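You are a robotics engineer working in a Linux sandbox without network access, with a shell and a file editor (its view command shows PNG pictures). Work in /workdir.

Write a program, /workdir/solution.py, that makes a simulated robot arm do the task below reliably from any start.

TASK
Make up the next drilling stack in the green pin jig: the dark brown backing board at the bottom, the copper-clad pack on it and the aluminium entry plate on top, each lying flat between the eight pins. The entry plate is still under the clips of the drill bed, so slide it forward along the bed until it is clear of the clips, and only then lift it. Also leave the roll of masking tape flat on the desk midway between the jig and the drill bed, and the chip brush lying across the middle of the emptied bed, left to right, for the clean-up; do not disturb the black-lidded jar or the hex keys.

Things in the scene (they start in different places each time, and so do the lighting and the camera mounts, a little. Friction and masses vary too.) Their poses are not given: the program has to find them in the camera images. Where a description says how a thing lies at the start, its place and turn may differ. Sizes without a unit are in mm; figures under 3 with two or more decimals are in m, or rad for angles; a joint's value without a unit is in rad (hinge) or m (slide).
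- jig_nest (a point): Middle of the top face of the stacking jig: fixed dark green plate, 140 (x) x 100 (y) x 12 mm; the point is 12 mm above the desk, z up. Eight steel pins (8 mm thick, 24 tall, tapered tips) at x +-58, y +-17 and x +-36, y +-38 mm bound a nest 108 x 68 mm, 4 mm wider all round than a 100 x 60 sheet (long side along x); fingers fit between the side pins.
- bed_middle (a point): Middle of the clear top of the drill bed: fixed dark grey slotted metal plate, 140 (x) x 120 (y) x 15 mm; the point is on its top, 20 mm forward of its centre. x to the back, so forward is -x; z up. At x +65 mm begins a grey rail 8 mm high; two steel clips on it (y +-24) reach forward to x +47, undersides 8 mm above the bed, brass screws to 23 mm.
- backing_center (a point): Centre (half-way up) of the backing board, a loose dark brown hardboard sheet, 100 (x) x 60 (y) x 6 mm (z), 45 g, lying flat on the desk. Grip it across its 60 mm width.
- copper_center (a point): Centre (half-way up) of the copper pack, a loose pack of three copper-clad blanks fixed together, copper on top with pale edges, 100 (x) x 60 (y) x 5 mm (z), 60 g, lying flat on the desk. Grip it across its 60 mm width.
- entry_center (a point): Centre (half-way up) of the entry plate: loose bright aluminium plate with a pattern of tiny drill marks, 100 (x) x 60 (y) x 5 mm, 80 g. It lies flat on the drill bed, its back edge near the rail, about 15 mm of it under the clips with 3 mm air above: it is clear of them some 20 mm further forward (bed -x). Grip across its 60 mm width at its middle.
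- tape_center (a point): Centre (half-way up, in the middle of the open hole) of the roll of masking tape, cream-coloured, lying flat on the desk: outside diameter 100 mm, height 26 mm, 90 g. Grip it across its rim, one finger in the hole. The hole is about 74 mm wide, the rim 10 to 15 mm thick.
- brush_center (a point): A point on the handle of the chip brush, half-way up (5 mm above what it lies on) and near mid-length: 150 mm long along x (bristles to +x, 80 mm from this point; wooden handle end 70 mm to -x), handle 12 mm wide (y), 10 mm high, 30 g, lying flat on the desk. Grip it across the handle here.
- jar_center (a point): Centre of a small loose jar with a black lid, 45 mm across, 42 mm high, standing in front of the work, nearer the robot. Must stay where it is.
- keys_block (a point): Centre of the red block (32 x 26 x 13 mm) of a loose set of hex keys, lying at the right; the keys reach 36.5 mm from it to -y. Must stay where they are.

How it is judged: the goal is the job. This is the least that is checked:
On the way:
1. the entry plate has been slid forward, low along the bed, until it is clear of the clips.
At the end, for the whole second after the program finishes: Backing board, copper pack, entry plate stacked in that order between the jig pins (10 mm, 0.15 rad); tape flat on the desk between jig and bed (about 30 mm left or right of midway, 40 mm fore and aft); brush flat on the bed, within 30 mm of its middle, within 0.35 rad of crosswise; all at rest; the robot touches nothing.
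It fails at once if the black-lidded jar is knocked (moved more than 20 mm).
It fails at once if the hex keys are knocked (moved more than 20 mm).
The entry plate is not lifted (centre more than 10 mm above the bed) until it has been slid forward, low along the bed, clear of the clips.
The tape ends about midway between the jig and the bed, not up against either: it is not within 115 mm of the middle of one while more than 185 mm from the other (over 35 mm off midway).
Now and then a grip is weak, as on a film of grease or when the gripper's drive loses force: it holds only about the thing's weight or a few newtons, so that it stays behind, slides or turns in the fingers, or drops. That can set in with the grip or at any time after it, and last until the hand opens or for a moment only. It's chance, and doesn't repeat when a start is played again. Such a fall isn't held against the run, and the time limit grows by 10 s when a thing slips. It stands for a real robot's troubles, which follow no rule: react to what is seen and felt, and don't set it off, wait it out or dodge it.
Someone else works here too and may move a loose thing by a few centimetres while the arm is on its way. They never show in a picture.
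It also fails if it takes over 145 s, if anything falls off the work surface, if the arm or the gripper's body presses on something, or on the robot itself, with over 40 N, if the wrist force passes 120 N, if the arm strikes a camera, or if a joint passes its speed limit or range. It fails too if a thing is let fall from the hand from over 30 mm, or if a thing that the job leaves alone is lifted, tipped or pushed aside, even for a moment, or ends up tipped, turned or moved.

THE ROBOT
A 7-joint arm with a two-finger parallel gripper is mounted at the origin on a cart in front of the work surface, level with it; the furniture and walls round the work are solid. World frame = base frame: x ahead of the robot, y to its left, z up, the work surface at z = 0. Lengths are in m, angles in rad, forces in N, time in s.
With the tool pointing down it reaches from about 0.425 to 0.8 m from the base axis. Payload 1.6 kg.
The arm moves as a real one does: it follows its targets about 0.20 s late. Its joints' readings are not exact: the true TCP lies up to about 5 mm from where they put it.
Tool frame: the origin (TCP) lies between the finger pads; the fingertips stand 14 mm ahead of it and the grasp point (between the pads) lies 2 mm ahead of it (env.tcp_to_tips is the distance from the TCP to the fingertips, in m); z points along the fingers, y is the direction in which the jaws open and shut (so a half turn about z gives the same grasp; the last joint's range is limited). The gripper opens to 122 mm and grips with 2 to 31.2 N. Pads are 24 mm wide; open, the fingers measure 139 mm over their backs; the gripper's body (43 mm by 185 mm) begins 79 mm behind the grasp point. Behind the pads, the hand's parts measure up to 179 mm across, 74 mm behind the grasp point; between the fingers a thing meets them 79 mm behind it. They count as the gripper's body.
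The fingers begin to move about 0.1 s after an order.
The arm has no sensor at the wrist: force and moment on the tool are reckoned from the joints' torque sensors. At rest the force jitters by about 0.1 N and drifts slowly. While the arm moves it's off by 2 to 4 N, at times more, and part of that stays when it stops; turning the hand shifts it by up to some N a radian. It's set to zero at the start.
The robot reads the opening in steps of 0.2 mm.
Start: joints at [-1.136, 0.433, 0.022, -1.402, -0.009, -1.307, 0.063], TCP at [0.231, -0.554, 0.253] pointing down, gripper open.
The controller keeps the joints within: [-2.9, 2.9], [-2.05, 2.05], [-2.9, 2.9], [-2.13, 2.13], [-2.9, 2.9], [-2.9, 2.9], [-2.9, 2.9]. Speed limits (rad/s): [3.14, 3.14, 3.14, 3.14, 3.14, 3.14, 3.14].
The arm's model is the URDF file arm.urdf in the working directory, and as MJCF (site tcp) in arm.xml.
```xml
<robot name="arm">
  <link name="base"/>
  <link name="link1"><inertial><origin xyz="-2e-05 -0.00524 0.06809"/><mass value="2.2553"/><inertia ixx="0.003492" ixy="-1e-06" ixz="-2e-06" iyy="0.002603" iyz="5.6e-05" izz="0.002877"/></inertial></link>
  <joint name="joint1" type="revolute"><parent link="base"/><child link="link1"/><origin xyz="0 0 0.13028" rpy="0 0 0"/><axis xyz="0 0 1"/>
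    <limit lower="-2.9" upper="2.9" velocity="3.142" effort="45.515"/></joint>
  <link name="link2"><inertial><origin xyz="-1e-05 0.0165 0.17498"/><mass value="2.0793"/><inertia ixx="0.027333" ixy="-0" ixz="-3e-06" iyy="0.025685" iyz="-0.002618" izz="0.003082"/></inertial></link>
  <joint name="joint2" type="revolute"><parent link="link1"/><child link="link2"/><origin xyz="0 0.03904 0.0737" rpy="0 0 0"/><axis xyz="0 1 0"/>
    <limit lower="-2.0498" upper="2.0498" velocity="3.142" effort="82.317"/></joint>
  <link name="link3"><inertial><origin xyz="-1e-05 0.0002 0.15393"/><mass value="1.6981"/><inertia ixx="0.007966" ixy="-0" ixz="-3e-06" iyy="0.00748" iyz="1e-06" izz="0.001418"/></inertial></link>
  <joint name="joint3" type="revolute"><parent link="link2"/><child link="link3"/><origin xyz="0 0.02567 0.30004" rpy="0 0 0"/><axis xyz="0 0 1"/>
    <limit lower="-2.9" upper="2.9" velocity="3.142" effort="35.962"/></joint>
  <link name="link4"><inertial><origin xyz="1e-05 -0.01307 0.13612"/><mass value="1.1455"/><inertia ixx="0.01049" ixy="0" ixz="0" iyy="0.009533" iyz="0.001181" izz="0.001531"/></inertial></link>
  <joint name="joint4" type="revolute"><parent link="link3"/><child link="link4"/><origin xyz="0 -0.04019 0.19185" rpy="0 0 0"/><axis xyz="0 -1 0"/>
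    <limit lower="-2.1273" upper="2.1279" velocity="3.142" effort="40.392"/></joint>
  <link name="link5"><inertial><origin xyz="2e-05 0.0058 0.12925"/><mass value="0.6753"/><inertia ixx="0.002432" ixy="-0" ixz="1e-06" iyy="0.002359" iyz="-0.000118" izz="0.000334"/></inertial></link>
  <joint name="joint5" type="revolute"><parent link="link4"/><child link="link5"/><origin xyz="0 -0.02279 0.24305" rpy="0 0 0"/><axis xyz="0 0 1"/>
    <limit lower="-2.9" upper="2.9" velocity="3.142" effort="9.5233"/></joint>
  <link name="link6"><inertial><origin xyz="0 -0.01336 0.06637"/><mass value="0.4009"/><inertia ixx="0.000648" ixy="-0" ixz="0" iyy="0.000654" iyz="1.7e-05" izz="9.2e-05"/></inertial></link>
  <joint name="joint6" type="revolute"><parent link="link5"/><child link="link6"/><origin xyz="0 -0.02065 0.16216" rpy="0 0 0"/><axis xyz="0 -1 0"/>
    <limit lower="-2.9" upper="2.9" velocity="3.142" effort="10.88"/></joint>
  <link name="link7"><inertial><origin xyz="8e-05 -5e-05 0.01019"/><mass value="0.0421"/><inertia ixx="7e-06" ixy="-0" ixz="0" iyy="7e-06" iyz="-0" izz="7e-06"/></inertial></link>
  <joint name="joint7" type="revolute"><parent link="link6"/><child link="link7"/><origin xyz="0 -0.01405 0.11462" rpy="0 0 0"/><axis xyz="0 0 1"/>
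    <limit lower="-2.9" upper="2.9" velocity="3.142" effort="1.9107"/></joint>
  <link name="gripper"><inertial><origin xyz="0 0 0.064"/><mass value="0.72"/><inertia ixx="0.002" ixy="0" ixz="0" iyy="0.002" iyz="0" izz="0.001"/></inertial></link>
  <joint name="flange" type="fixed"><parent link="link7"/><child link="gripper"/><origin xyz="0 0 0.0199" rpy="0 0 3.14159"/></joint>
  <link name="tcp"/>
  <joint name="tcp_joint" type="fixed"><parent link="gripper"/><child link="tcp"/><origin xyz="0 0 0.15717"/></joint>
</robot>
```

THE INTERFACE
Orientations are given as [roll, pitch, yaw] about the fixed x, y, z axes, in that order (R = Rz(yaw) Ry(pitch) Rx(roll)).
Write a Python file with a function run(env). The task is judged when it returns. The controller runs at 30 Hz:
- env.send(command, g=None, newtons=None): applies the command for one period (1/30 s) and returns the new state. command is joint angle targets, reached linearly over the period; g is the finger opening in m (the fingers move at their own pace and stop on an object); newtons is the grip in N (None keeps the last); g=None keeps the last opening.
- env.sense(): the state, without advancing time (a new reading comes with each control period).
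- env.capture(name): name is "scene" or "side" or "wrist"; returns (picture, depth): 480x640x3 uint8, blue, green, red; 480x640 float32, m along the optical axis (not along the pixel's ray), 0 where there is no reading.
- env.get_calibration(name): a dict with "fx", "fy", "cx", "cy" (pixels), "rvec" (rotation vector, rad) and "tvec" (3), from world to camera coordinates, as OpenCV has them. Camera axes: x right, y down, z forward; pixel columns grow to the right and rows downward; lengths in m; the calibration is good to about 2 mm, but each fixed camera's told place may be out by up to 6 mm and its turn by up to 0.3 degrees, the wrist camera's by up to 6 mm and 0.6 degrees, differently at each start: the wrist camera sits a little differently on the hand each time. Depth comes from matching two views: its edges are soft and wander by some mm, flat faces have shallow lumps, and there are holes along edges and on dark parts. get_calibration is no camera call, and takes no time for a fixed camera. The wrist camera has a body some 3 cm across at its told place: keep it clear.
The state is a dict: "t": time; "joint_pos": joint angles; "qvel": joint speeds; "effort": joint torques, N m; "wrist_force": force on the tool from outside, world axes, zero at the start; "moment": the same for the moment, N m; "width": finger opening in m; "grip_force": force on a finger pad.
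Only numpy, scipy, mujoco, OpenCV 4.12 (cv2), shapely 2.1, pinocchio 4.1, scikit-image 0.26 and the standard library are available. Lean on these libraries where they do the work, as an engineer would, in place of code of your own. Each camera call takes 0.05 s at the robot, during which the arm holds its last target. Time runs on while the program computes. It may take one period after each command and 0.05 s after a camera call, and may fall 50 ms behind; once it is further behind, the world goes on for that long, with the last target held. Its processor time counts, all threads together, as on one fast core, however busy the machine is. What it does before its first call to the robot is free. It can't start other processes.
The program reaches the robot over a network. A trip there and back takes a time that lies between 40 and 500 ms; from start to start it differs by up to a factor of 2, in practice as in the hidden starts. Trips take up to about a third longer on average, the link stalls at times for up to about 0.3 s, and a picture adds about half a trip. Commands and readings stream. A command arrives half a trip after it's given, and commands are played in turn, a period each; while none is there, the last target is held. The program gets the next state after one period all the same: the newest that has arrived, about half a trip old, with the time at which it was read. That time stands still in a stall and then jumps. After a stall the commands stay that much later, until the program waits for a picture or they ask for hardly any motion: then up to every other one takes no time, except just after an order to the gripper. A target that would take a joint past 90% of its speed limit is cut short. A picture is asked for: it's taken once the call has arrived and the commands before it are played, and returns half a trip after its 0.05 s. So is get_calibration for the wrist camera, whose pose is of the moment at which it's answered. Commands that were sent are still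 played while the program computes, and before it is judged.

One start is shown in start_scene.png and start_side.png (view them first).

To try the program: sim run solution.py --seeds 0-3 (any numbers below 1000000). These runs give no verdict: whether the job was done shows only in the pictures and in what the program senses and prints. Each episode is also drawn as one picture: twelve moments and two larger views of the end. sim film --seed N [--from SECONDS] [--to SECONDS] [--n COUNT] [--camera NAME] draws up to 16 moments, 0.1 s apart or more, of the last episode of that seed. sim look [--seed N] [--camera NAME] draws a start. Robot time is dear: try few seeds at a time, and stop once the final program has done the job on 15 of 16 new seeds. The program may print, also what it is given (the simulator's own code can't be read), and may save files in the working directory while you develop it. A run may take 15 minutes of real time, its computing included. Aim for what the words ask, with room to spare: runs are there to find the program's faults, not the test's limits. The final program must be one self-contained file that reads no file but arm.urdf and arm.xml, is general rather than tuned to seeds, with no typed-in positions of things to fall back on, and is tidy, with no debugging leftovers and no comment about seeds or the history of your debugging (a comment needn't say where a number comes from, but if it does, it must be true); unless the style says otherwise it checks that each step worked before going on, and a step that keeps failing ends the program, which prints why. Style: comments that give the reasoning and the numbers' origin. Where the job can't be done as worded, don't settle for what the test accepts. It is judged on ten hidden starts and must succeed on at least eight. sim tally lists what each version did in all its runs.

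View /workdir/start_scene.png

View /workdir/start_side.png

```bash
cd /workdir; ls -la; cat arm.xml; sim --help; nproc
```

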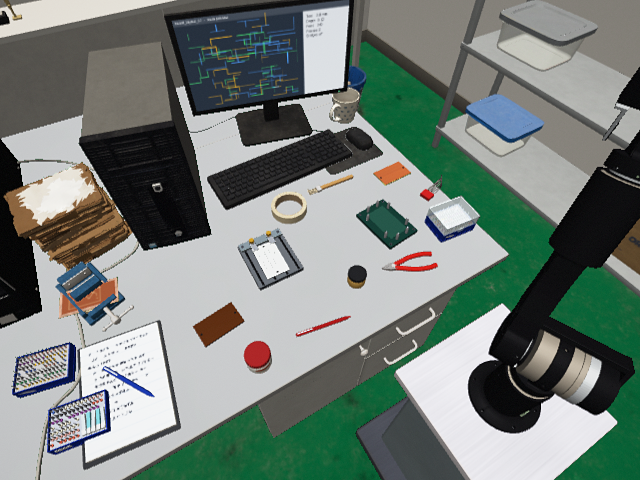

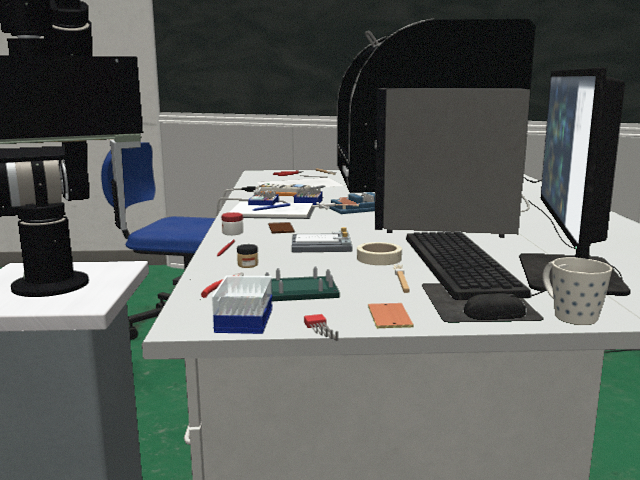

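```text
total 988
drwxr-xr-x  3 agent agent   4096 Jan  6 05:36 .
drwxr-xr-x 23 root  root    4096 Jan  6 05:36 ..
-rw-r--r--  1 agent agent   3451 Jan  1  1970 arm.urdf
-rw-r--r--  1 agent agent   2393 Jan  1  1970 arm.xml
drwxr-xr-x  2 agent agent   4096 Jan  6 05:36 pics
-rw-r--r--  1 agent agent 475721 Jan  1  1970 start_scene.png
-rw-r--r--  1 agent agent 510758 Jan  1  1970 start_side.png
<mujoco model="arm">
  <compiler angle="radian" eulerseq="XYZ"/>
  <worldbody>
    <body name="link1" pos="0 0 0.13028" euler="0 0 0">
      <joint name="joint1" axis="0 0 1" range="-2.9 2.9" armature="0.234"/>
      <inertial pos="-2e-05 -0.00524 0.06809" mass="2.2553" fullinertia="0.003492 0.002603 0.002877 -1e-06 -2e-06 5.6e-05"/>
      <body name="link2" pos="0 0.03904 0.0737" euler="0 0 0">
        <joint name="joint2" axis="0 1 0" range="-2.0498 2.0498" armature="0.406"/>
        <inertial pos="-1e-05 0.0165 0.17498" mass="2.0793" fullinertia="0.027333 0.025685 0.003082 -0 -3e-06 -0.002618"/>
        <body name="link3" pos="0 0.02567 0.30004" euler="0 0 0">
          <joint name="joint3" axis="0 0 1" range="-2.9 2.9" armature="0.0949"/>
          <inertial pos="-1e-05 0.0002 0.15393" mass="1.6981" fullinertia="0.007966 0.00748 0.001418 -0 -3e-06 1e-06"/>
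          <body name="link4" pos="0 -0.04019 0.19185" euler="0 0 0">
            <joint name="joint4" axis="0 -1 0" range="-2.1273 2.1279" armature="0.101"/>
            <inertial pos="1e-05 -0.01307 0.13612" mass="1.1455" fullinertia="0.01049 0.009533 0.001531 0 0 0.001181"/>
            <body name="link5" pos="0 -0.02279 0.24305" euler="0 0 0">
              <joint name="joint5" axis="0 0 1" range="-2.9 2.9" armature="0.0191"/>
              <inertial pos="2e-05 0.0058 0.12925" mass="0.6753" fullinertia="0.002432 0.002359 0.000334 -0 1e-06 -0.000118"/>
              <body name="link6" pos="0 -0.02065 0.16216" euler="0 0 0">
                <joint name="joint6" axis="0 -1 0" range="-2.9 2.9" armature="0.0193"/>
                <inertial pos="0 -0.01336 0.06637" mass="0.4009" fullinertia="0.000648 0.000654 9.2e-05 -0 0 1.7e-05"/>
                <body name="link7" pos="0 -0.01405 0.11462" euler="0 0 0">
                  <joint name="joint7" axis="0 0 1" range="-2.9 2.9" armature="0.00217"/>
                  <inertial pos="8e-05 -5e-05 0.01019" mass="0.0421" fullinertia="7e-06 7e-06 7e-06 -0 0 -0"/>
                  <body name="gripper" pos="0 0 0.0199" euler="0 0 3.14159">
                    <inertial pos="0 0 0.064" mass="0.72" diaginertia="0.002 0.002 0.001"/>
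                    <site name="tcp" pos="0 0 0.15717"/>
                  </body>
                </body>
              </body>
            </body>
          </body>
        </body>
      </body>
    </body>
  </worldbody>
</mujoco>usage: sim [-h] {run,look,film,tally} ...

positional arguments:
  {run,look,film,tally}

options:
  -h, --help            show this help message and exit
4
```

```bash
cd /workdir; for c in run look film tally; do sim $c --help; done; for s in 1 2 3 4; do sim look --seed $s --camera scene; done; sim look --seed 1 --camera wrist; ls pics
```

```text
usage: sim run [-h] [--seeds SEEDS] [--film] program

positional arguments:
  program

options:
  -h, --help     show this help message and exit
  --seeds SEEDS
  --film
usage: sim look [-h] [--seed SEED] [--camera CAMERA]

options:
  -h, --help       show this help message and exit
  --seed SEED
  --camera CAMERA
usage: sim film [-h] [--seed SEED] [--from START] [--to STOP] [--n N]
                [--camera CAMERA]

options:
  -h, --help       show this help message and exit
  --seed SEED
  --from START
  --to STOP
  --n N
  --camera CAMERA
usage: sim tally [-h] [program]

positional arguments:
  program

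options:
  -h, --help  show this help message and exit
picture: /workdir/pics/look_1.png
picture: /workdir/pics/look_2.png
picture: /workdir/pics/look_3.png
picture: /workdir/pics/look_4.png
picture: /workdir/pics/look_5.png
look_1.png
look_2.png
look_3.png
look_4.png
look_5.png
```

```bash
cd /workdir; python -c "
import cv2,numpy as np
I=[cv2.imread(f'pics/look_{i}.png') for i in range(1,6)]
print([i.shape for i in I])
cv2.imwrite('m.png',np.vstack([np.hstack(I[:2]),np.hstack(I[2:4])]))"
```

View /workdir/m.png

View /workdir/pics/look_5.png

```text
[(480, 640, 3), (480, 640, 3), (480, 640, 3), (480, 640, 3), (480, 640, 3)]
```

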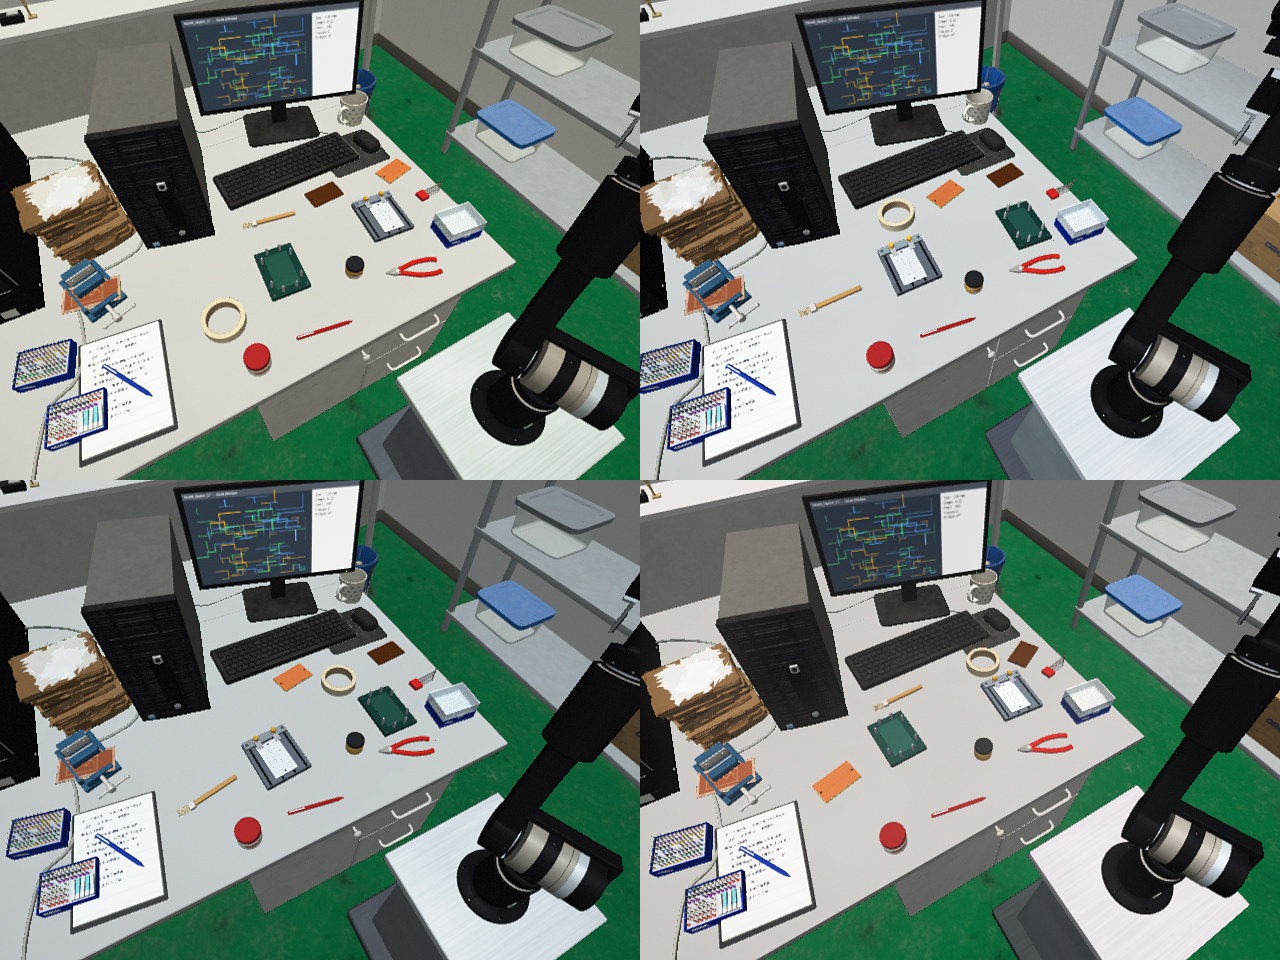

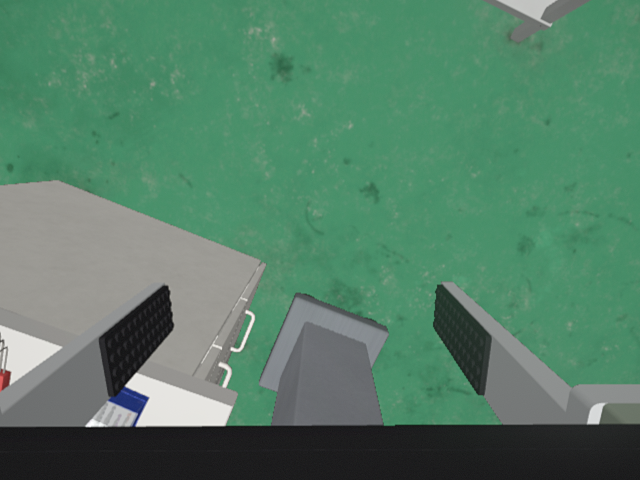

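```bash
cd /workdir; mkdir -p data; cat > probe0.py <<'E'
import numpy as np, pickle, time, os
def run(env):
    d={}
    s=env.sense(); print(s, env.tcp_to_tips, [a for a in dir(env) if not a.startswith('_')])
    d['state']=s
    for n in ['scene','side','wrist']:
        t=env.sense()['t']
        im,dp=env.capture(n); t1=env.sense()['t']; c=env.get_calibration(n)
        d[n]=(im,dp,c); print(n,c,t,t1,env.sense()['t'])
    k=len(os.listdir('data'))
    pickle.dump(d,open(f'data/start{k}_{os.getpid()}.pkl','wb'))
E
sim run probe0.py --seeds 0-1; ls data pics
```

```text
seed 0: ran (1.83 s)
  peaks (forces smoothed over 0.04 s; joint_speed as a share of its limit): {'wrist_N': 0.05, 'joint_speed': 0.0}
  printed:
    {'t': 0.0, 'joint_pos': array([-1.13717769,  0.43311876,  0.02577887, -1.40206174, -0.0060376 ,
           -1.30616634,  0.0643652 ]), 'qvel': array([-0.00524098, -0.00335607, -0.00479843,  0.00090276, -0.00113425,
            0.00544982,  0.0007442 ]), 'effort': array([-1.69254356e-01, -2.59931227e+01, -1.04820910e+00,  1.07291069e+01,
           -3.94752907e-01, -2.70301657e-01,  8.05825849e-03]), 'wrist_force': array([0., 0., 0.]), 'moment': array([-0.00226031, -0.00146205, -0.00339986]), 'grip_force': 0.0, 'width': 0.121923} 0.014 ['PlanningError', 'capture', 'get_calibration', 'send', 'sense', 'tcp_to_tips']
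    scene {'fx': 385.09029401547576, 'fy': 385.09029401547576, 'cx': 313.6061746832883, 'cy': 228.22171786643506, 'rvec': array([ 1.31152033, -2.35169483,  0.79272684]), 'tvec': array([0.35977784, 0.32123877, 0.77375379])} 0.0 0.1167 0.1167
    side {'fx': 621.9497071541424, 'fy': 621.9497071541424, 'cx': 328.19674506537746, 'cy': 239.71398188618278, 'rvec': array([ 1.80406081, -0.07333288,  0.02547817]), 'tvec': array([-0.51315862,  0.09658132,  1.17769211])} 0.1167 0.25 0.25
    wrist {'fx': 345.2768012615944, 'fy': 345.2768012615944, 'cx': 321.3392009839508, 'cy': 242.95010120749382, 'rvec': array([-0.60357344,  3.01446826,  0.37859642]), 'tvec': array([-0.00214141,  0.54851   ,  0.54114947])} 0.25 0.4417 0.5
seed 1: ran (1.85 s)
  peaks (forces smoothed over 0.04 s; joint_speed as a share of its limit): {'wrist_N': 0.05, 'joint_speed': 0.0}
  printed:
    {'t': 0.0, 'joint_pos': array([-1.13716886,  0.43312685,  0.02576656, -1.40207052, -0.00603511,
           -1.306143  ,  0.06434776]), 'qvel': array([-0.00470511, -0.00199515,  0.00219303,  0.00407293, -0.00067425,
            0.00266824,  0.00179407]), 'effort': array([-1.68739489e-01, -2.59892916e+01, -1.04636735e+00,  1.07336674e+01,
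           -3.91340212e-01, -2.68830247e-01,  7.99827378e-03]), 'wrist_force': array([0., 0., 0.]), 'moment': array([ 0.00335501, -0.00767612,  0.00227106]), 'grip_force': 0.0, 'width': 0.121923} 0.014 ['PlanningError', 'capture', 'get_calibration', 'send', 'sense', 'tcp_to_tips']
    scene {'fx': 385.09029401547576, 'fy': 385.09029401547576, 'cx': 313.6061746832883, 'cy': 228.22171786643506, 'rvec': array([ 1.37698645, -2.30078786,  0.79789424]), 'tvec': array([0.38443821, 0.35332621, 0.76052386])} 0.0 0.125 0.125
    side {'fx': 621.9497071541424, 'fy': 621.9497071541424, 'cx': 328.19674506537746, 'cy': 239.71398188618278, 'rvec': array([ 1.83874178, -0.05268443,  0.02434195]), 'tvec': array([-0.51766032,  0.07292776,  1.18658842])} 0.125 0.2833 0.2833
    wrist {'fx': 345.2768012615944, 'fy': 345.2768012615944, 'cx': 321.3392009839508, 'cy': 242.95010120749382, 'rvec': array([-0.60352757,  3.01445933,  0.37858705]), 'tvec': array([-0.00215366,  0.54851091,  0.5411455 ])} 0.2833 0.4333 0.5167
2 run
data:
start0_1002.pkl
start1_1003.pkl

pics:
look_1.png
look_2.png
look_3.png
look_4.png
look_5.png
```

```bash
cd /workdir; cat > an0.py <<'E'
import pickle,glob,numpy as np,cv2,mujoco
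np.set_printoptions(precision=4,suppress=True)
m=mujoco.MjModel.from_xml_path('arm.xml');D=mujoco.MjData(m)
def T(c):
    R=cv2.Rodrigues(c['rvec'])[0];M=np.eye(4);M[:3,:3]=R.T;M[:3,3]=-R.T@c['tvec'];return M
def cloud(dp,c):
    v,u=np.mgrid[:480,:640];P=np.stack([(u-c['cx'])/c['fx']*dp,(v-c['cy'])/c['fy']*dp,dp],-1);M=T(c);return P@M[:3,:3].T+M[:3,3]
def ortho(im,c,z=0,x0=.25,x1=1.05,y0=-.55,y1=.6,r=.001):
    X,Y=np.meshgrid(np.arange(x1,x0,-r),np.arange(y1,y0,-r),indexing='ij')
    P=np.stack([X,Y,X*0+z],-1)@cv2.Rodrigues(c['rvec'])[0].T+c['tvec']
    return cv2.remap(im,(P[...,0]/P[...,2]*c['fx']+c['cx']).astype('f4'),(P[...,1]/P[...,2]*c['fy']+c['cy']).astype('f4'),cv2.INTER_LINEAR)
if __name__=='__main__':
  for f in sorted(glob.glob('data/start*'))[:2]:
    d=pickle.load(open(f,'rb'))
    D.qpos[:]=d['state']['joint_pos'];mujoco.mj_kinematics(m,D)
    M=np.eye(4);M[:3,:3]=D.site_xmat[0].reshape(3,3);M[:3,3]=D.site_xpos[0]
    print(M);print(np.linalg.inv(M)@T(d['wrist'][2]));print(T(d['scene'][2])[:3,3],T(d['side'][2])[:3,3])
  im,dp,c=d['scene'];P=cloud(dp,c)
  h=cv2.applyColorMap(np.clip((P[...,2]+.01)/.06*255,0,255).astype('u1'),cv2.COLORMAP_JET);h[dp==0]=0
  cv2.imwrite('m.png',np.vstack([ortho(im,c),ortho(h,c)]))
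  im,dp,c=d['wrist']
  h=cv2.applyColorMap(np.clip(dp/.3*255,0,255).astype('u1'),cv2.COLORMAP_JET);h[dp==0]=0
  cv2.imwrite('m2.png',np.hstack([im,h]))
  im,dp,c=d['scene'];P=cloud(dp,c)
  for z in (.03,.08,.15,.3):
    k=(P[...,2]>z)&(dp>0)&(P[...,0]>.3)&(P[...,1]>.1)&(P[...,1]<.4);print(z,np.percentile(P[k][:,0],[.1,1,5]))
E
python an0.py
```

View /workdir/m.png

View /workdir/m2.png

```text
[[ 0.3841 -0.9233  0.0046  0.2328]
 [-0.9233 -0.3841  0.0019 -0.5533]
 [ 0.0001 -0.005  -1.      0.2521]
 [ 0.      0.      0.      1.    ]]
[[ 0.0004 -0.9692 -0.2464  0.0647]
 [ 1.      0.0003  0.0004  0.0055]
 [-0.0003 -0.2464  0.9692 -0.1373]
 [ 0.      0.      0.      1.    ]]
[0.0065 0.4278 0.8173] [ 0.4661 -1.1489  0.3796]
[[ 0.3841 -0.9233  0.0046  0.2328]
 [-0.9233 -0.3841  0.0019 -0.5533]
 [ 0.0001 -0.005  -1.      0.2521]
 [ 0.      0.      0.      1.    ]]
[[ 0.0004 -0.9692 -0.2464  0.0647]
 [ 1.      0.0003  0.0004  0.0055]
 [-0.0003 -0.2464  0.9692 -0.1373]
 [ 0.      0.      0.      1.    ]]
[-0.0096  0.4095  0.8146] [ 0.4485 -1.1539  0.3564]
0.03 [0.302  0.3207 0.6712]
0.08 [0.6648 0.6691 0.6723]
0.15 [0.6656 0.6697 0.6728]
0.3 [0.6691 0.6717 0.6758]
```

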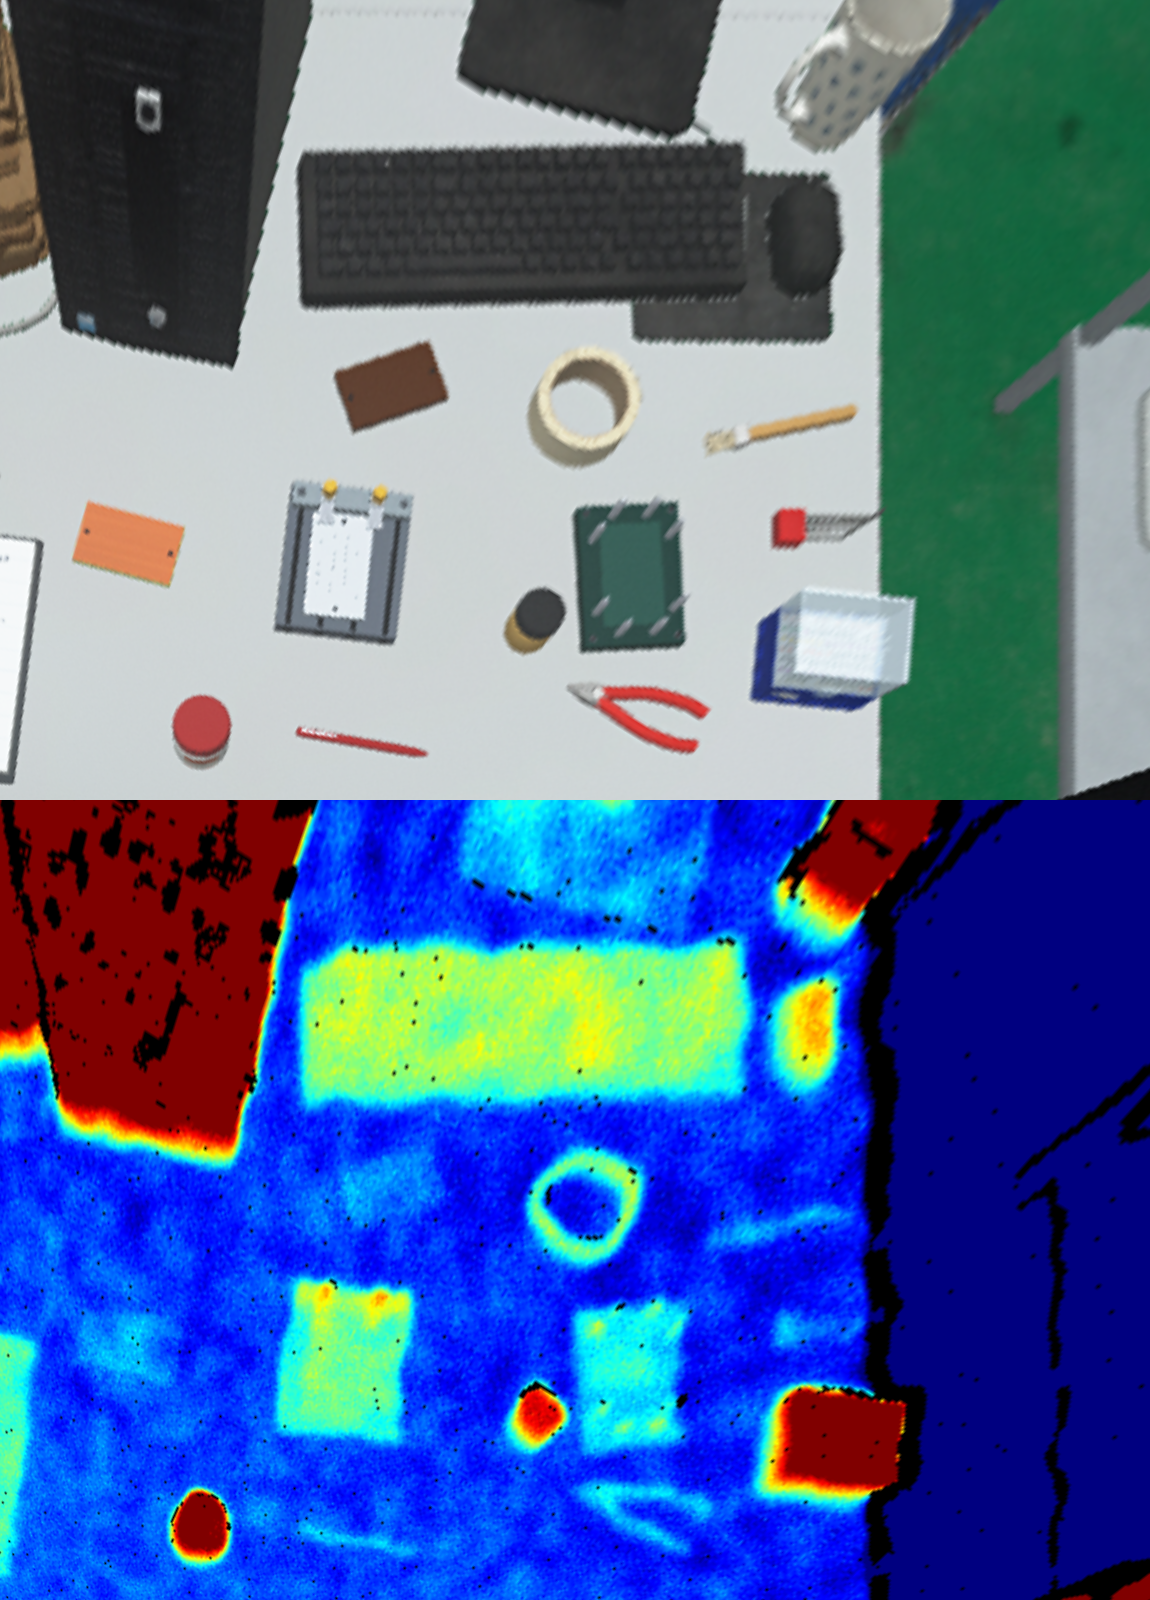

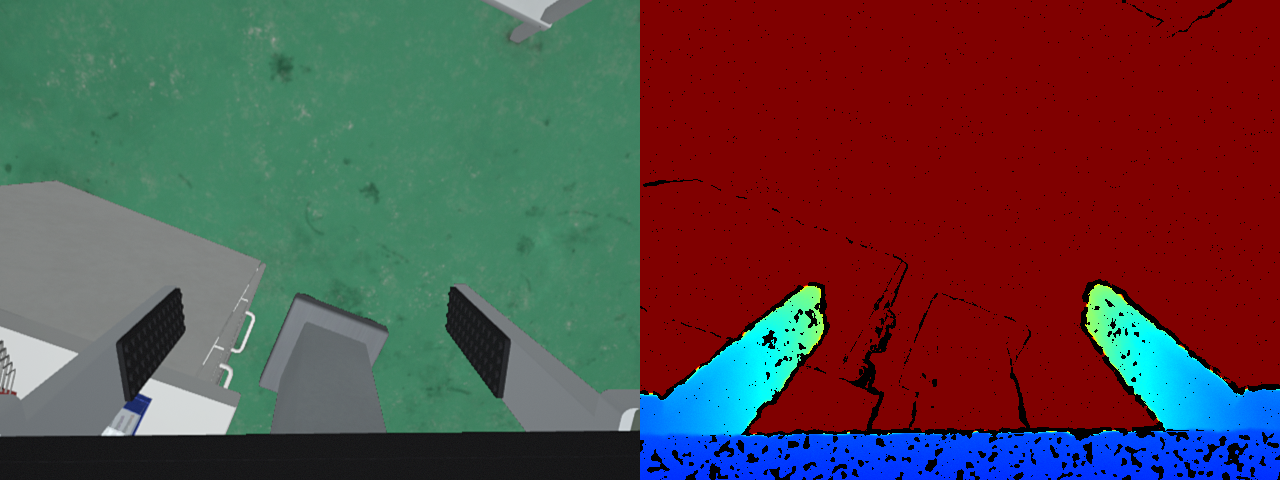

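```bash
cd /workdir; cat > probe1.py <<'E'
import numpy as np, pickle, os, mujoco, cv2
np.set_printoptions(precision=4,suppress=True,linewidth=150)
m=mujoco.MjModel.from_xml_path('arm.xml');D=mujoco.MjData(m)
def fk(q):
    D.qpos[:]=q;mujoco.mj_kinematics(m,D);M=np.eye(4);M[:3,:3]=D.site_xmat[0].reshape(3,3);M[:3,3]=D.site_xpos[0];return M
def ik(p,q):
    c,s=np.cos(p[3]),np.sin(p[3]);R=np.array([[c,s,0],[s,-c,0],[0,0,-1.]]);q=q.copy();J=np.zeros((6,7));f=[0,1,3,4,5,6]
    for i in range(20):
        M=fk(q);e=np.r_[p[:3]-M[:3,3],cv2.Rodrigues(R@M[:3,:3].T)[0].ravel()]
        if abs(e).max()<2e-5:break
        mujoco.mj_comPos(m,D);mujoco.mj_jacSite(m,D,J[:3],J[3:],0);q[f]+=np.linalg.solve(J[:,f],e)
    return q
def run(env):
    S=dict(q=env.sense()['joint_pos'].copy());M=fk(S['q']);S['p']=np.r_[M[:3,3],np.arctan2(M[1,0],M[0,0])];log=[];shots=[]
    def step(p,g=None,n=None):
        S['q']=ik(p,S['q']);S['p']=p;s=env.send(S['q'],g,n);log.append((p.copy(),S['q'].copy(),s));return s
    def move(p,T,g=None):
        p0=S['p'];p=np.array(p,float);n=int(T*30)
        for i in range(1,n+1):
            u=i/n;step(p0+(p-p0)*(10*u**3-15*u**4+6*u**5),g)
    def hold(T,g=None,n=None):
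        for i in range(int(T*30)):step(S['p'],g,n)
    def shot(name,cam='wrist'):
        im,dp=env.capture(cam);s=env.sense();c=env.get_calibration(cam);shots.append((name,cam,im,dp,c,s));print(name,s['t'],fk(s['joint_pos'])[:3,3],S['p'],s['wrist_force'],s['width'])
    shot('start');shot('scene','scene')
    move([.48,-.03,.13,0],2.2);hold(.7);shot('jig130')
    move([.48,-.03,.08,0],1);hold(.7);shot('jig80')
    move([.48,-.03,.08,1.57],1.5);hold(.7);shot('jig80r');shot('side','side')
    move([.48,-.03,.08,-1.57],2.5);hold(.7);shot('jig80l')
    move([.49,.255,.09,0],1.5);hold(.7);shot('bed90')
    move([.65,.01,.09,0],1.5);hold(.7);shot('tape')
    move([.625,-.18,.07,1.75],1.5);hold(.7);shot('brush')
    move([.66,.21,.07,-1.25],2.5);hold(.7);shot('back')
    move([.505,.47,.07,1.33],2.5);hold(.7);shot('copper')
    move([.505,.47,.025,1.33],1,.09);hold(.7);shot('copper25')
    for k in range(30):
        move(S['p']-[0,0,.001,0],.1);hold(.5);s=env.sense();print(S['p'][2],fk(s['joint_pos'])[:3,3],s['wrist_force'])
        if s['wrist_force'][2]>25:break
    shot('touch')
    while env.sense()['wrist_force'][2]>3:
        move(S['p']+[0,0,.001,0],.1);hold(.5);s=env.sense();print(S['p'][2],fk(s['joint_pos'])[:3,3],s['wrist_force'])
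    move(S['p']+[0,0,.0005,0],.1);hold(1.2,0.,25);shot('grip')
    move(S['p']+[0,0,.06,0],1);hold(.7);shot('held')
    move([.48,-.03,.08,0],2);hold(.7);shot('heldjig');shot('side2','side');shot('scene2','scene')
    pickle.dump((shots,log),open('data/p1.pkl','wb'))
E
sim run probe1.py --seeds 0; ls pics
```

```text
seed 0: stopped at 23.57 s: joint 7 passed its speed limit (23.57 s)
  peaks (forces smoothed over 0.04 s; joint_speed as a share of its limit): {'wrist_N': 4.6, 'joint_speed': 1.26}
  printed:
    start 0.1167 [ 0.2329 -0.5533  0.2522] [ 0.2328 -0.5533  0.2521 -1.1766] [ 0.2655 -0.2598 -0.0732] 0.121923
    scene 0.3583 [ 0.2329 -0.5533  0.2523] [ 0.2328 -0.5533  0.2521 -1.1766] [-0.2684 -0.9339  0.0174] 0.121923
    jig130 3.4167 [ 0.48   -0.0299  0.1299] [ 0.48 -0.03  0.13  0.  ] [-6.0014 -2.6336 -0.1221] 0.121923
    jig80 5.3333 [ 0.48   -0.0299  0.0801] [ 0.48 -0.03  0.08  0.  ] [-7.2526 -2.4078  0.4607] 0.121923
    jig80r 7.7333 [ 0.48   -0.0299  0.08  ] [ 0.48 -0.03  0.08  1.57] [-4.4615 -9.5021  0.0368] 0.121923
    side 7.9417 [ 0.48   -0.0299  0.08  ] [ 0.48 -0.03  0.08  1.57] [-4.4095 -9.4529 -0.0203] 0.121923
    jig80l 11.3083 [ 0.4801 -0.0299  0.08  ] [ 0.48 -0.03  0.08 -1.57] [ 1.1454 -0.3102  0.4428] 0.121923
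    bed90 13.725 [0.4901 0.2545 0.09  ] [0.49  0.255 0.09  0.   ] [-8.1737 -3.3821 -1.1973] 0.121923
    tape 16.1333 [0.65   0.0108 0.09  ] [0.65 0.01 0.09 0.  ] [-7.1674 -1.484  -1.0979] 0.121923
    brush 18.6333 [ 0.6251 -0.1795  0.07  ] [ 0.625 -0.18   0.07   1.75 ] [ -3.2726 -10.2547  -0.2915] 0.121923
    back 22.0417 [0.6599 0.2103 0.07  ] [ 0.66  0.21  0.07 -1.25] [-0.4638  1.5893 -0.7576] 0.121923
seed 0 drawn, picture: /workdir/pics/film_3_0.png
1 run
film_3_0.png
look_1.png
look_2.png
look_3.png
look_4.png
look_5.png
```

```bash
cd /workdir; sim film --seed 0 --from 22.6 --to 23.57 --n 6 --camera scene
```

View /workdir/pics/film_3_0.png

```text
picture: /workdir/pics/part_0_0.png
```

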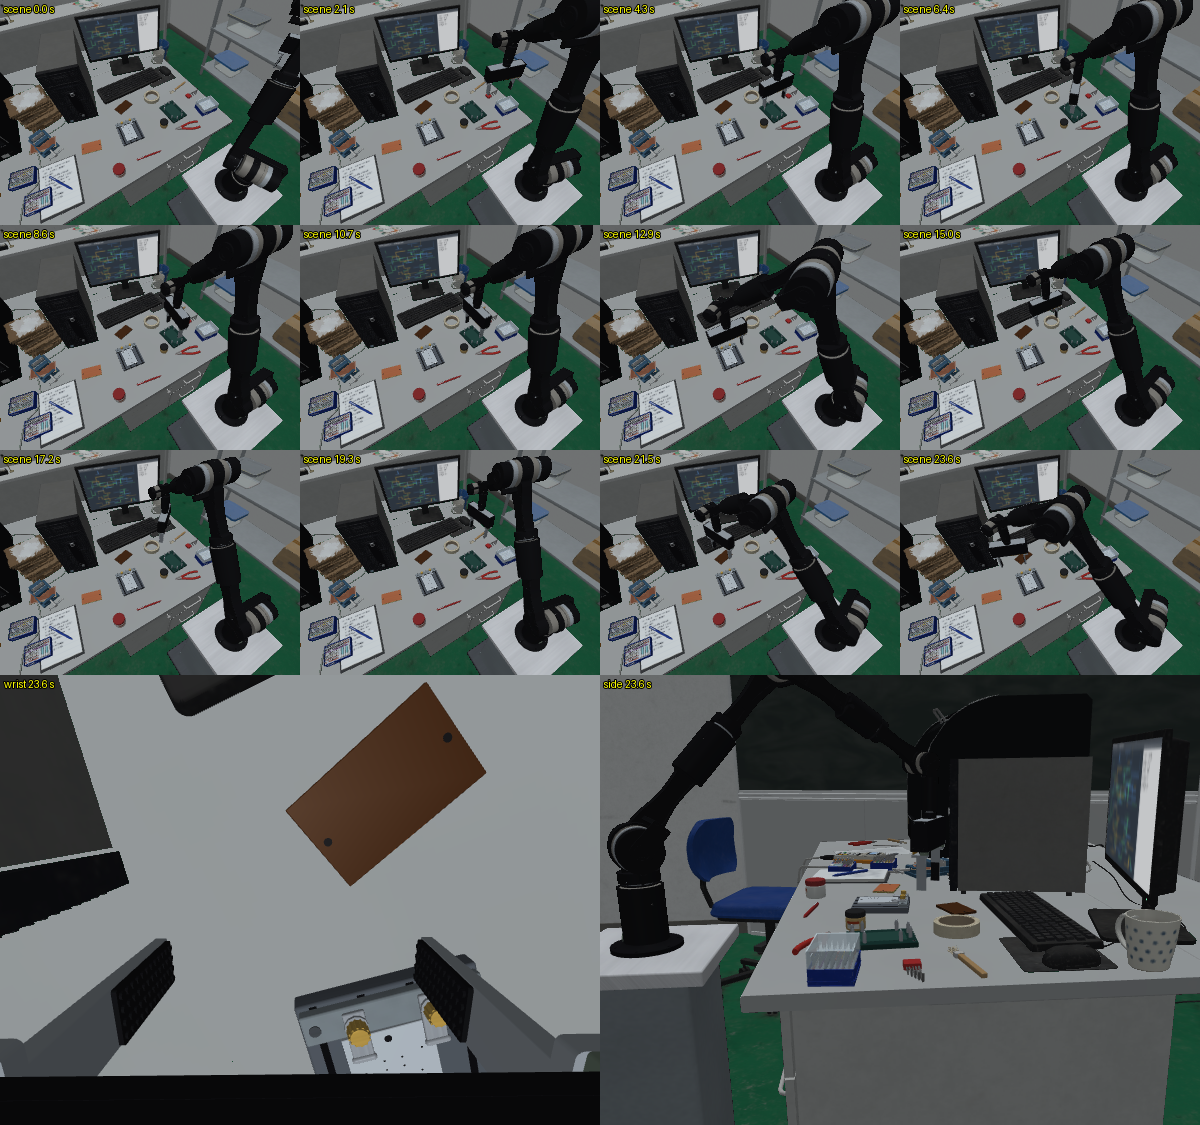

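```bash
cd /workdir; python - <<'E'
s=open('probe1.py').read()
s=s.replace("    move([.505,.47,.07,1.33],2.5)","    move([.5,.25,.08,0],1.5);move([.505,.47,.07,1.33],1.5)")
s=s.replace("shots.append((name,cam,im,dp,c,s));","shots.append((name,cam,im,dp,c,s));")
open('probe1.py','w').write(s)
E
sim run probe1.py --seeds 0; ls pics
```

```text
seed 0: ran (60.27 s, 0.11 s of it while the program computed)
  peaks (forces smoothed over 0.04 s; joint_speed as a share of its limit): {'wrist_N': 27.4, 'joint_speed': 0.86}
  printed:
    start 0.1167 [ 0.2329 -0.5533  0.2522] [ 0.2328 -0.5533  0.2521 -1.1766] [ 0.2655 -0.2598 -0.0732] 0.121923
    scene 0.3583 [ 0.2329 -0.5533  0.2523] [ 0.2328 -0.5533  0.2521 -1.1766] [-0.2684 -0.9339  0.0174] 0.121923
    jig130 3.4167 [ 0.48   -0.0299  0.1299] [ 0.48 -0.03  0.13  0.  ] [-6.0014 -2.6336 -0.1221] 0.121923
    jig80 5.3333 [ 0.48   -0.0299  0.0801] [ 0.48 -0.03  0.08  0.  ] [-7.2526 -2.4078  0.4607] 0.121923
    jig80r 7.7333 [ 0.48   -0.0299  0.08  ] [ 0.48 -0.03  0.08  1.57] [-4.4615 -9.5021  0.0368] 0.121923
    side 7.9417 [ 0.48   -0.0299  0.08  ] [ 0.48 -0.03  0.08  1.57] [-4.4095 -9.4529 -0.0203] 0.121923
    jig80l 11.3083 [ 0.4801 -0.0299  0.08  ] [ 0.48 -0.03  0.08 -1.57] [ 1.1454 -0.3102  0.4428] 0.121923
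    bed90 13.725 [0.4901 0.2545 0.09  ] [0.49  0.255 0.09  0.   ] [-8.1737 -3.3821 -1.1973] 0.121923
    tape 16.1333 [0.65   0.0108 0.09  ] [0.65 0.01 0.09 0.  ] [-7.1674 -1.484  -1.0979] 0.121923
    brush 18.6333 [ 0.6251 -0.1795  0.07  ] [ 0.625 -0.18   0.07   1.75 ] [ -3.2726 -10.2547  -0.2915] 0.121923
    back 22.0417 [0.6599 0.2103 0.07  ] [ 0.66  0.21  0.07 -1.25] [-0.4638  1.5893 -0.7576] 0.121923
    copper 25.975 [0.505  0.4699 0.0701] [0.505 0.47  0.07  1.33 ] [-6.2932 -9.8371  2.0228] 0.121923
    copper25 27.8833 [0.5047 0.4704 0.025 ] [0.505 0.47  0.025 1.33 ] [-5.4495 -8.4088  0.3571] 0.089946
    0.024 [0.5047 0.4703 0.024 ] [-5.5574 -8.6632  0.4594]
    0.023 [0.5047 0.4703 0.023 ] [-5.3955 -9.4862  0.3038]
    0.022 [0.5046 0.4702 0.0219] [-4.9338 -9.2256 -0.7769]
    0.020999999999999998 [0.5048 0.4705 0.0211] [-4.9237 -9.2935  0.0042]
    0.019999999999999997 [0.5052 0.4697 0.02  ] [-5.5172 -9.0648  1.3786]
    0.018999999999999996 [0.5051 0.4696 0.0189] [-4.9587 -9.1554  0.5778]
    0.017999999999999995 [0.5053 0.4699 0.0181] [-4.5534 -9.4312  0.7214]
    0.016999999999999994 [0.5052 0.4698 0.0173] [ -5.6617 -10.125    1.5774]
    0.015999999999999993 [0.5052 0.4698 0.0173] [-6.4298 -9.8489  5.6274]
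    0.014999999999999993 [0.5052 0.47   0.0172] [ -7.8361 -10.09     8.2225]
    0.013999999999999992 [0.5053 0.4703 0.0172] [ -7.8714 -10.5368   9.9259]
    0.01299999999999999 [0.5054 0.4703 0.0171] [ -8.545  -10.8601  11.9028]
    0.01199999999999999 [0.5054 0.4703 0.0171] [ -9.5605 -11.6767  13.7836]
    0.010999999999999989 [0.5054 0.4704 0.017 ] [-10.4467 -12.0807  16.2134]
    0.009999999999999988 [0.5054 0.4704 0.017 ] [-11.4984 -12.0376  18.3406]
    0.008999999999999987 [0.5054 0.4704 0.017 ] [-12.3188 -13.1258  20.3964]
    0.007999999999999986 [0.5054 0.4705 0.0169] [-13.5304 -13.5369  22.1135]
    0.006999999999999986 [0.5054 0.4705 0.0169] [-14.1311 -13.8832  23.7011]
    0.005999999999999986 [0.5054 0.4705 0.0168] [-15.2347 -13.5147  25.8529]
    touch 39.5083 [0.5054 0.4705 0.0169] [0.505 0.47  0.006 1.33 ] [-15.2239 -13.4639  25.8739] 0.089946
    0.006999999999999986 [0.5054 0.4705 0.0168] [-15.073  -13.2132  25.8223]
    0.007999999999999986 [0.5054 0.4705 0.0169] [-14.9681 -12.869   25.802 ]
    0.008999999999999987 [0.5054 0.4705 0.0169] [-14.3004 -12.3391  25.2085]
    0.009999999999999988 [0.5054 0.4704 0.0169] [-13.666  -11.6647  24.5828]
    0.010999999999999989 [0.5054 0.4704 0.0169] [-13.0826 -11.406   24.0686]
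    0.01199999999999999 [0.5054 0.4704 0.0169] [-12.3006 -10.9969  23.627 ]
    0.01299999999999999 [0.5054 0.4703 0.0169] [-12.0971 -10.1737  23.0511]
    0.013999999999999992 [0.5054 0.4703 0.0169] [-11.7685 -10.1265  21.6498]
    0.014999999999999993 [0.5053 0.4703 0.0169] [-10.8853  -9.6462  19.9512]
    0.015999999999999993 [0.5053 0.4702 0.017 ] [-10.4062  -9.5319  17.9398]
    0.016999999999999994 [0.5053 0.4702 0.017 ] [-9.7969 -8.952  16.5116]
    0.017999999999999995 [0.5053 0.4701 0.017 ] [-9.0621 -8.7297 14.9487]
    0.018999999999999996 [0.5053 0.4701 0.0171] [-8.5425 -7.7725 13.9496]
    0.019999999999999997 [0.5053 0.4701 0.0171] [-8.2889 -8.0308 12.8806]
    0.020999999999999998 [0.5053 0.4701 0.0171] [-8.0833 -8.2397 12.0275]
    0.022 [0.5053 0.47   0.0171] [-7.942  -7.6767 11.0553]
    0.023 [0.5052 0.4699 0.0171] [-6.91   -7.3364  9.2747]
    0.024 [0.5052 0.4697 0.0172] [-6.3217 -7.3586  7.9856]
    0.025 [0.5052 0.4696 0.0172] [-5.316  -7.1752  5.4817]
    0.026000000000000002 [0.5052 0.4696 0.0173] [-4.7278 -6.4038  4.3689]
    0.027000000000000003 [0.5039 0.4682 0.024 ] [-6.5734 -9.3215 -3.3712]
    grip 53.6417 [0.5052 0.4698 0.0275] [0.505  0.47   0.0275 1.33  ] [ -5.388  -10.182   -2.3465] 0.000513
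    held 55.5583 [0.5047 0.4703 0.0874] [0.505  0.47   0.0875 1.33  ] [-6.3766 -7.8315 -2.3252] 0.000513
    heldjig 58.475 [ 0.4802 -0.0298  0.0808] [ 0.48 -0.03  0.08  0.  ] [-5.7353 -0.8789  0.1095] 0.000513
    side2 58.6917 [ 0.4801 -0.0298  0.0802] [ 0.48 -0.03  0.08  0.  ] [-6.0016 -0.6169  0.0473] 0.000513
    scene2 58.8333 [ 0.4801 -0.0298  0.08  ] [ 0.48 -0.03  0.08  0.  ] [-5.6053 -0.0996 -0.2732] 0.000513
seed 0 drawn, picture: /workdir/pics/film_4_0.png
1 run
film_3_0.png
film_4_0.png
look_1.png
look_2.png
look_3.png
look_4.png
look_5.png
part_0_0.png
```

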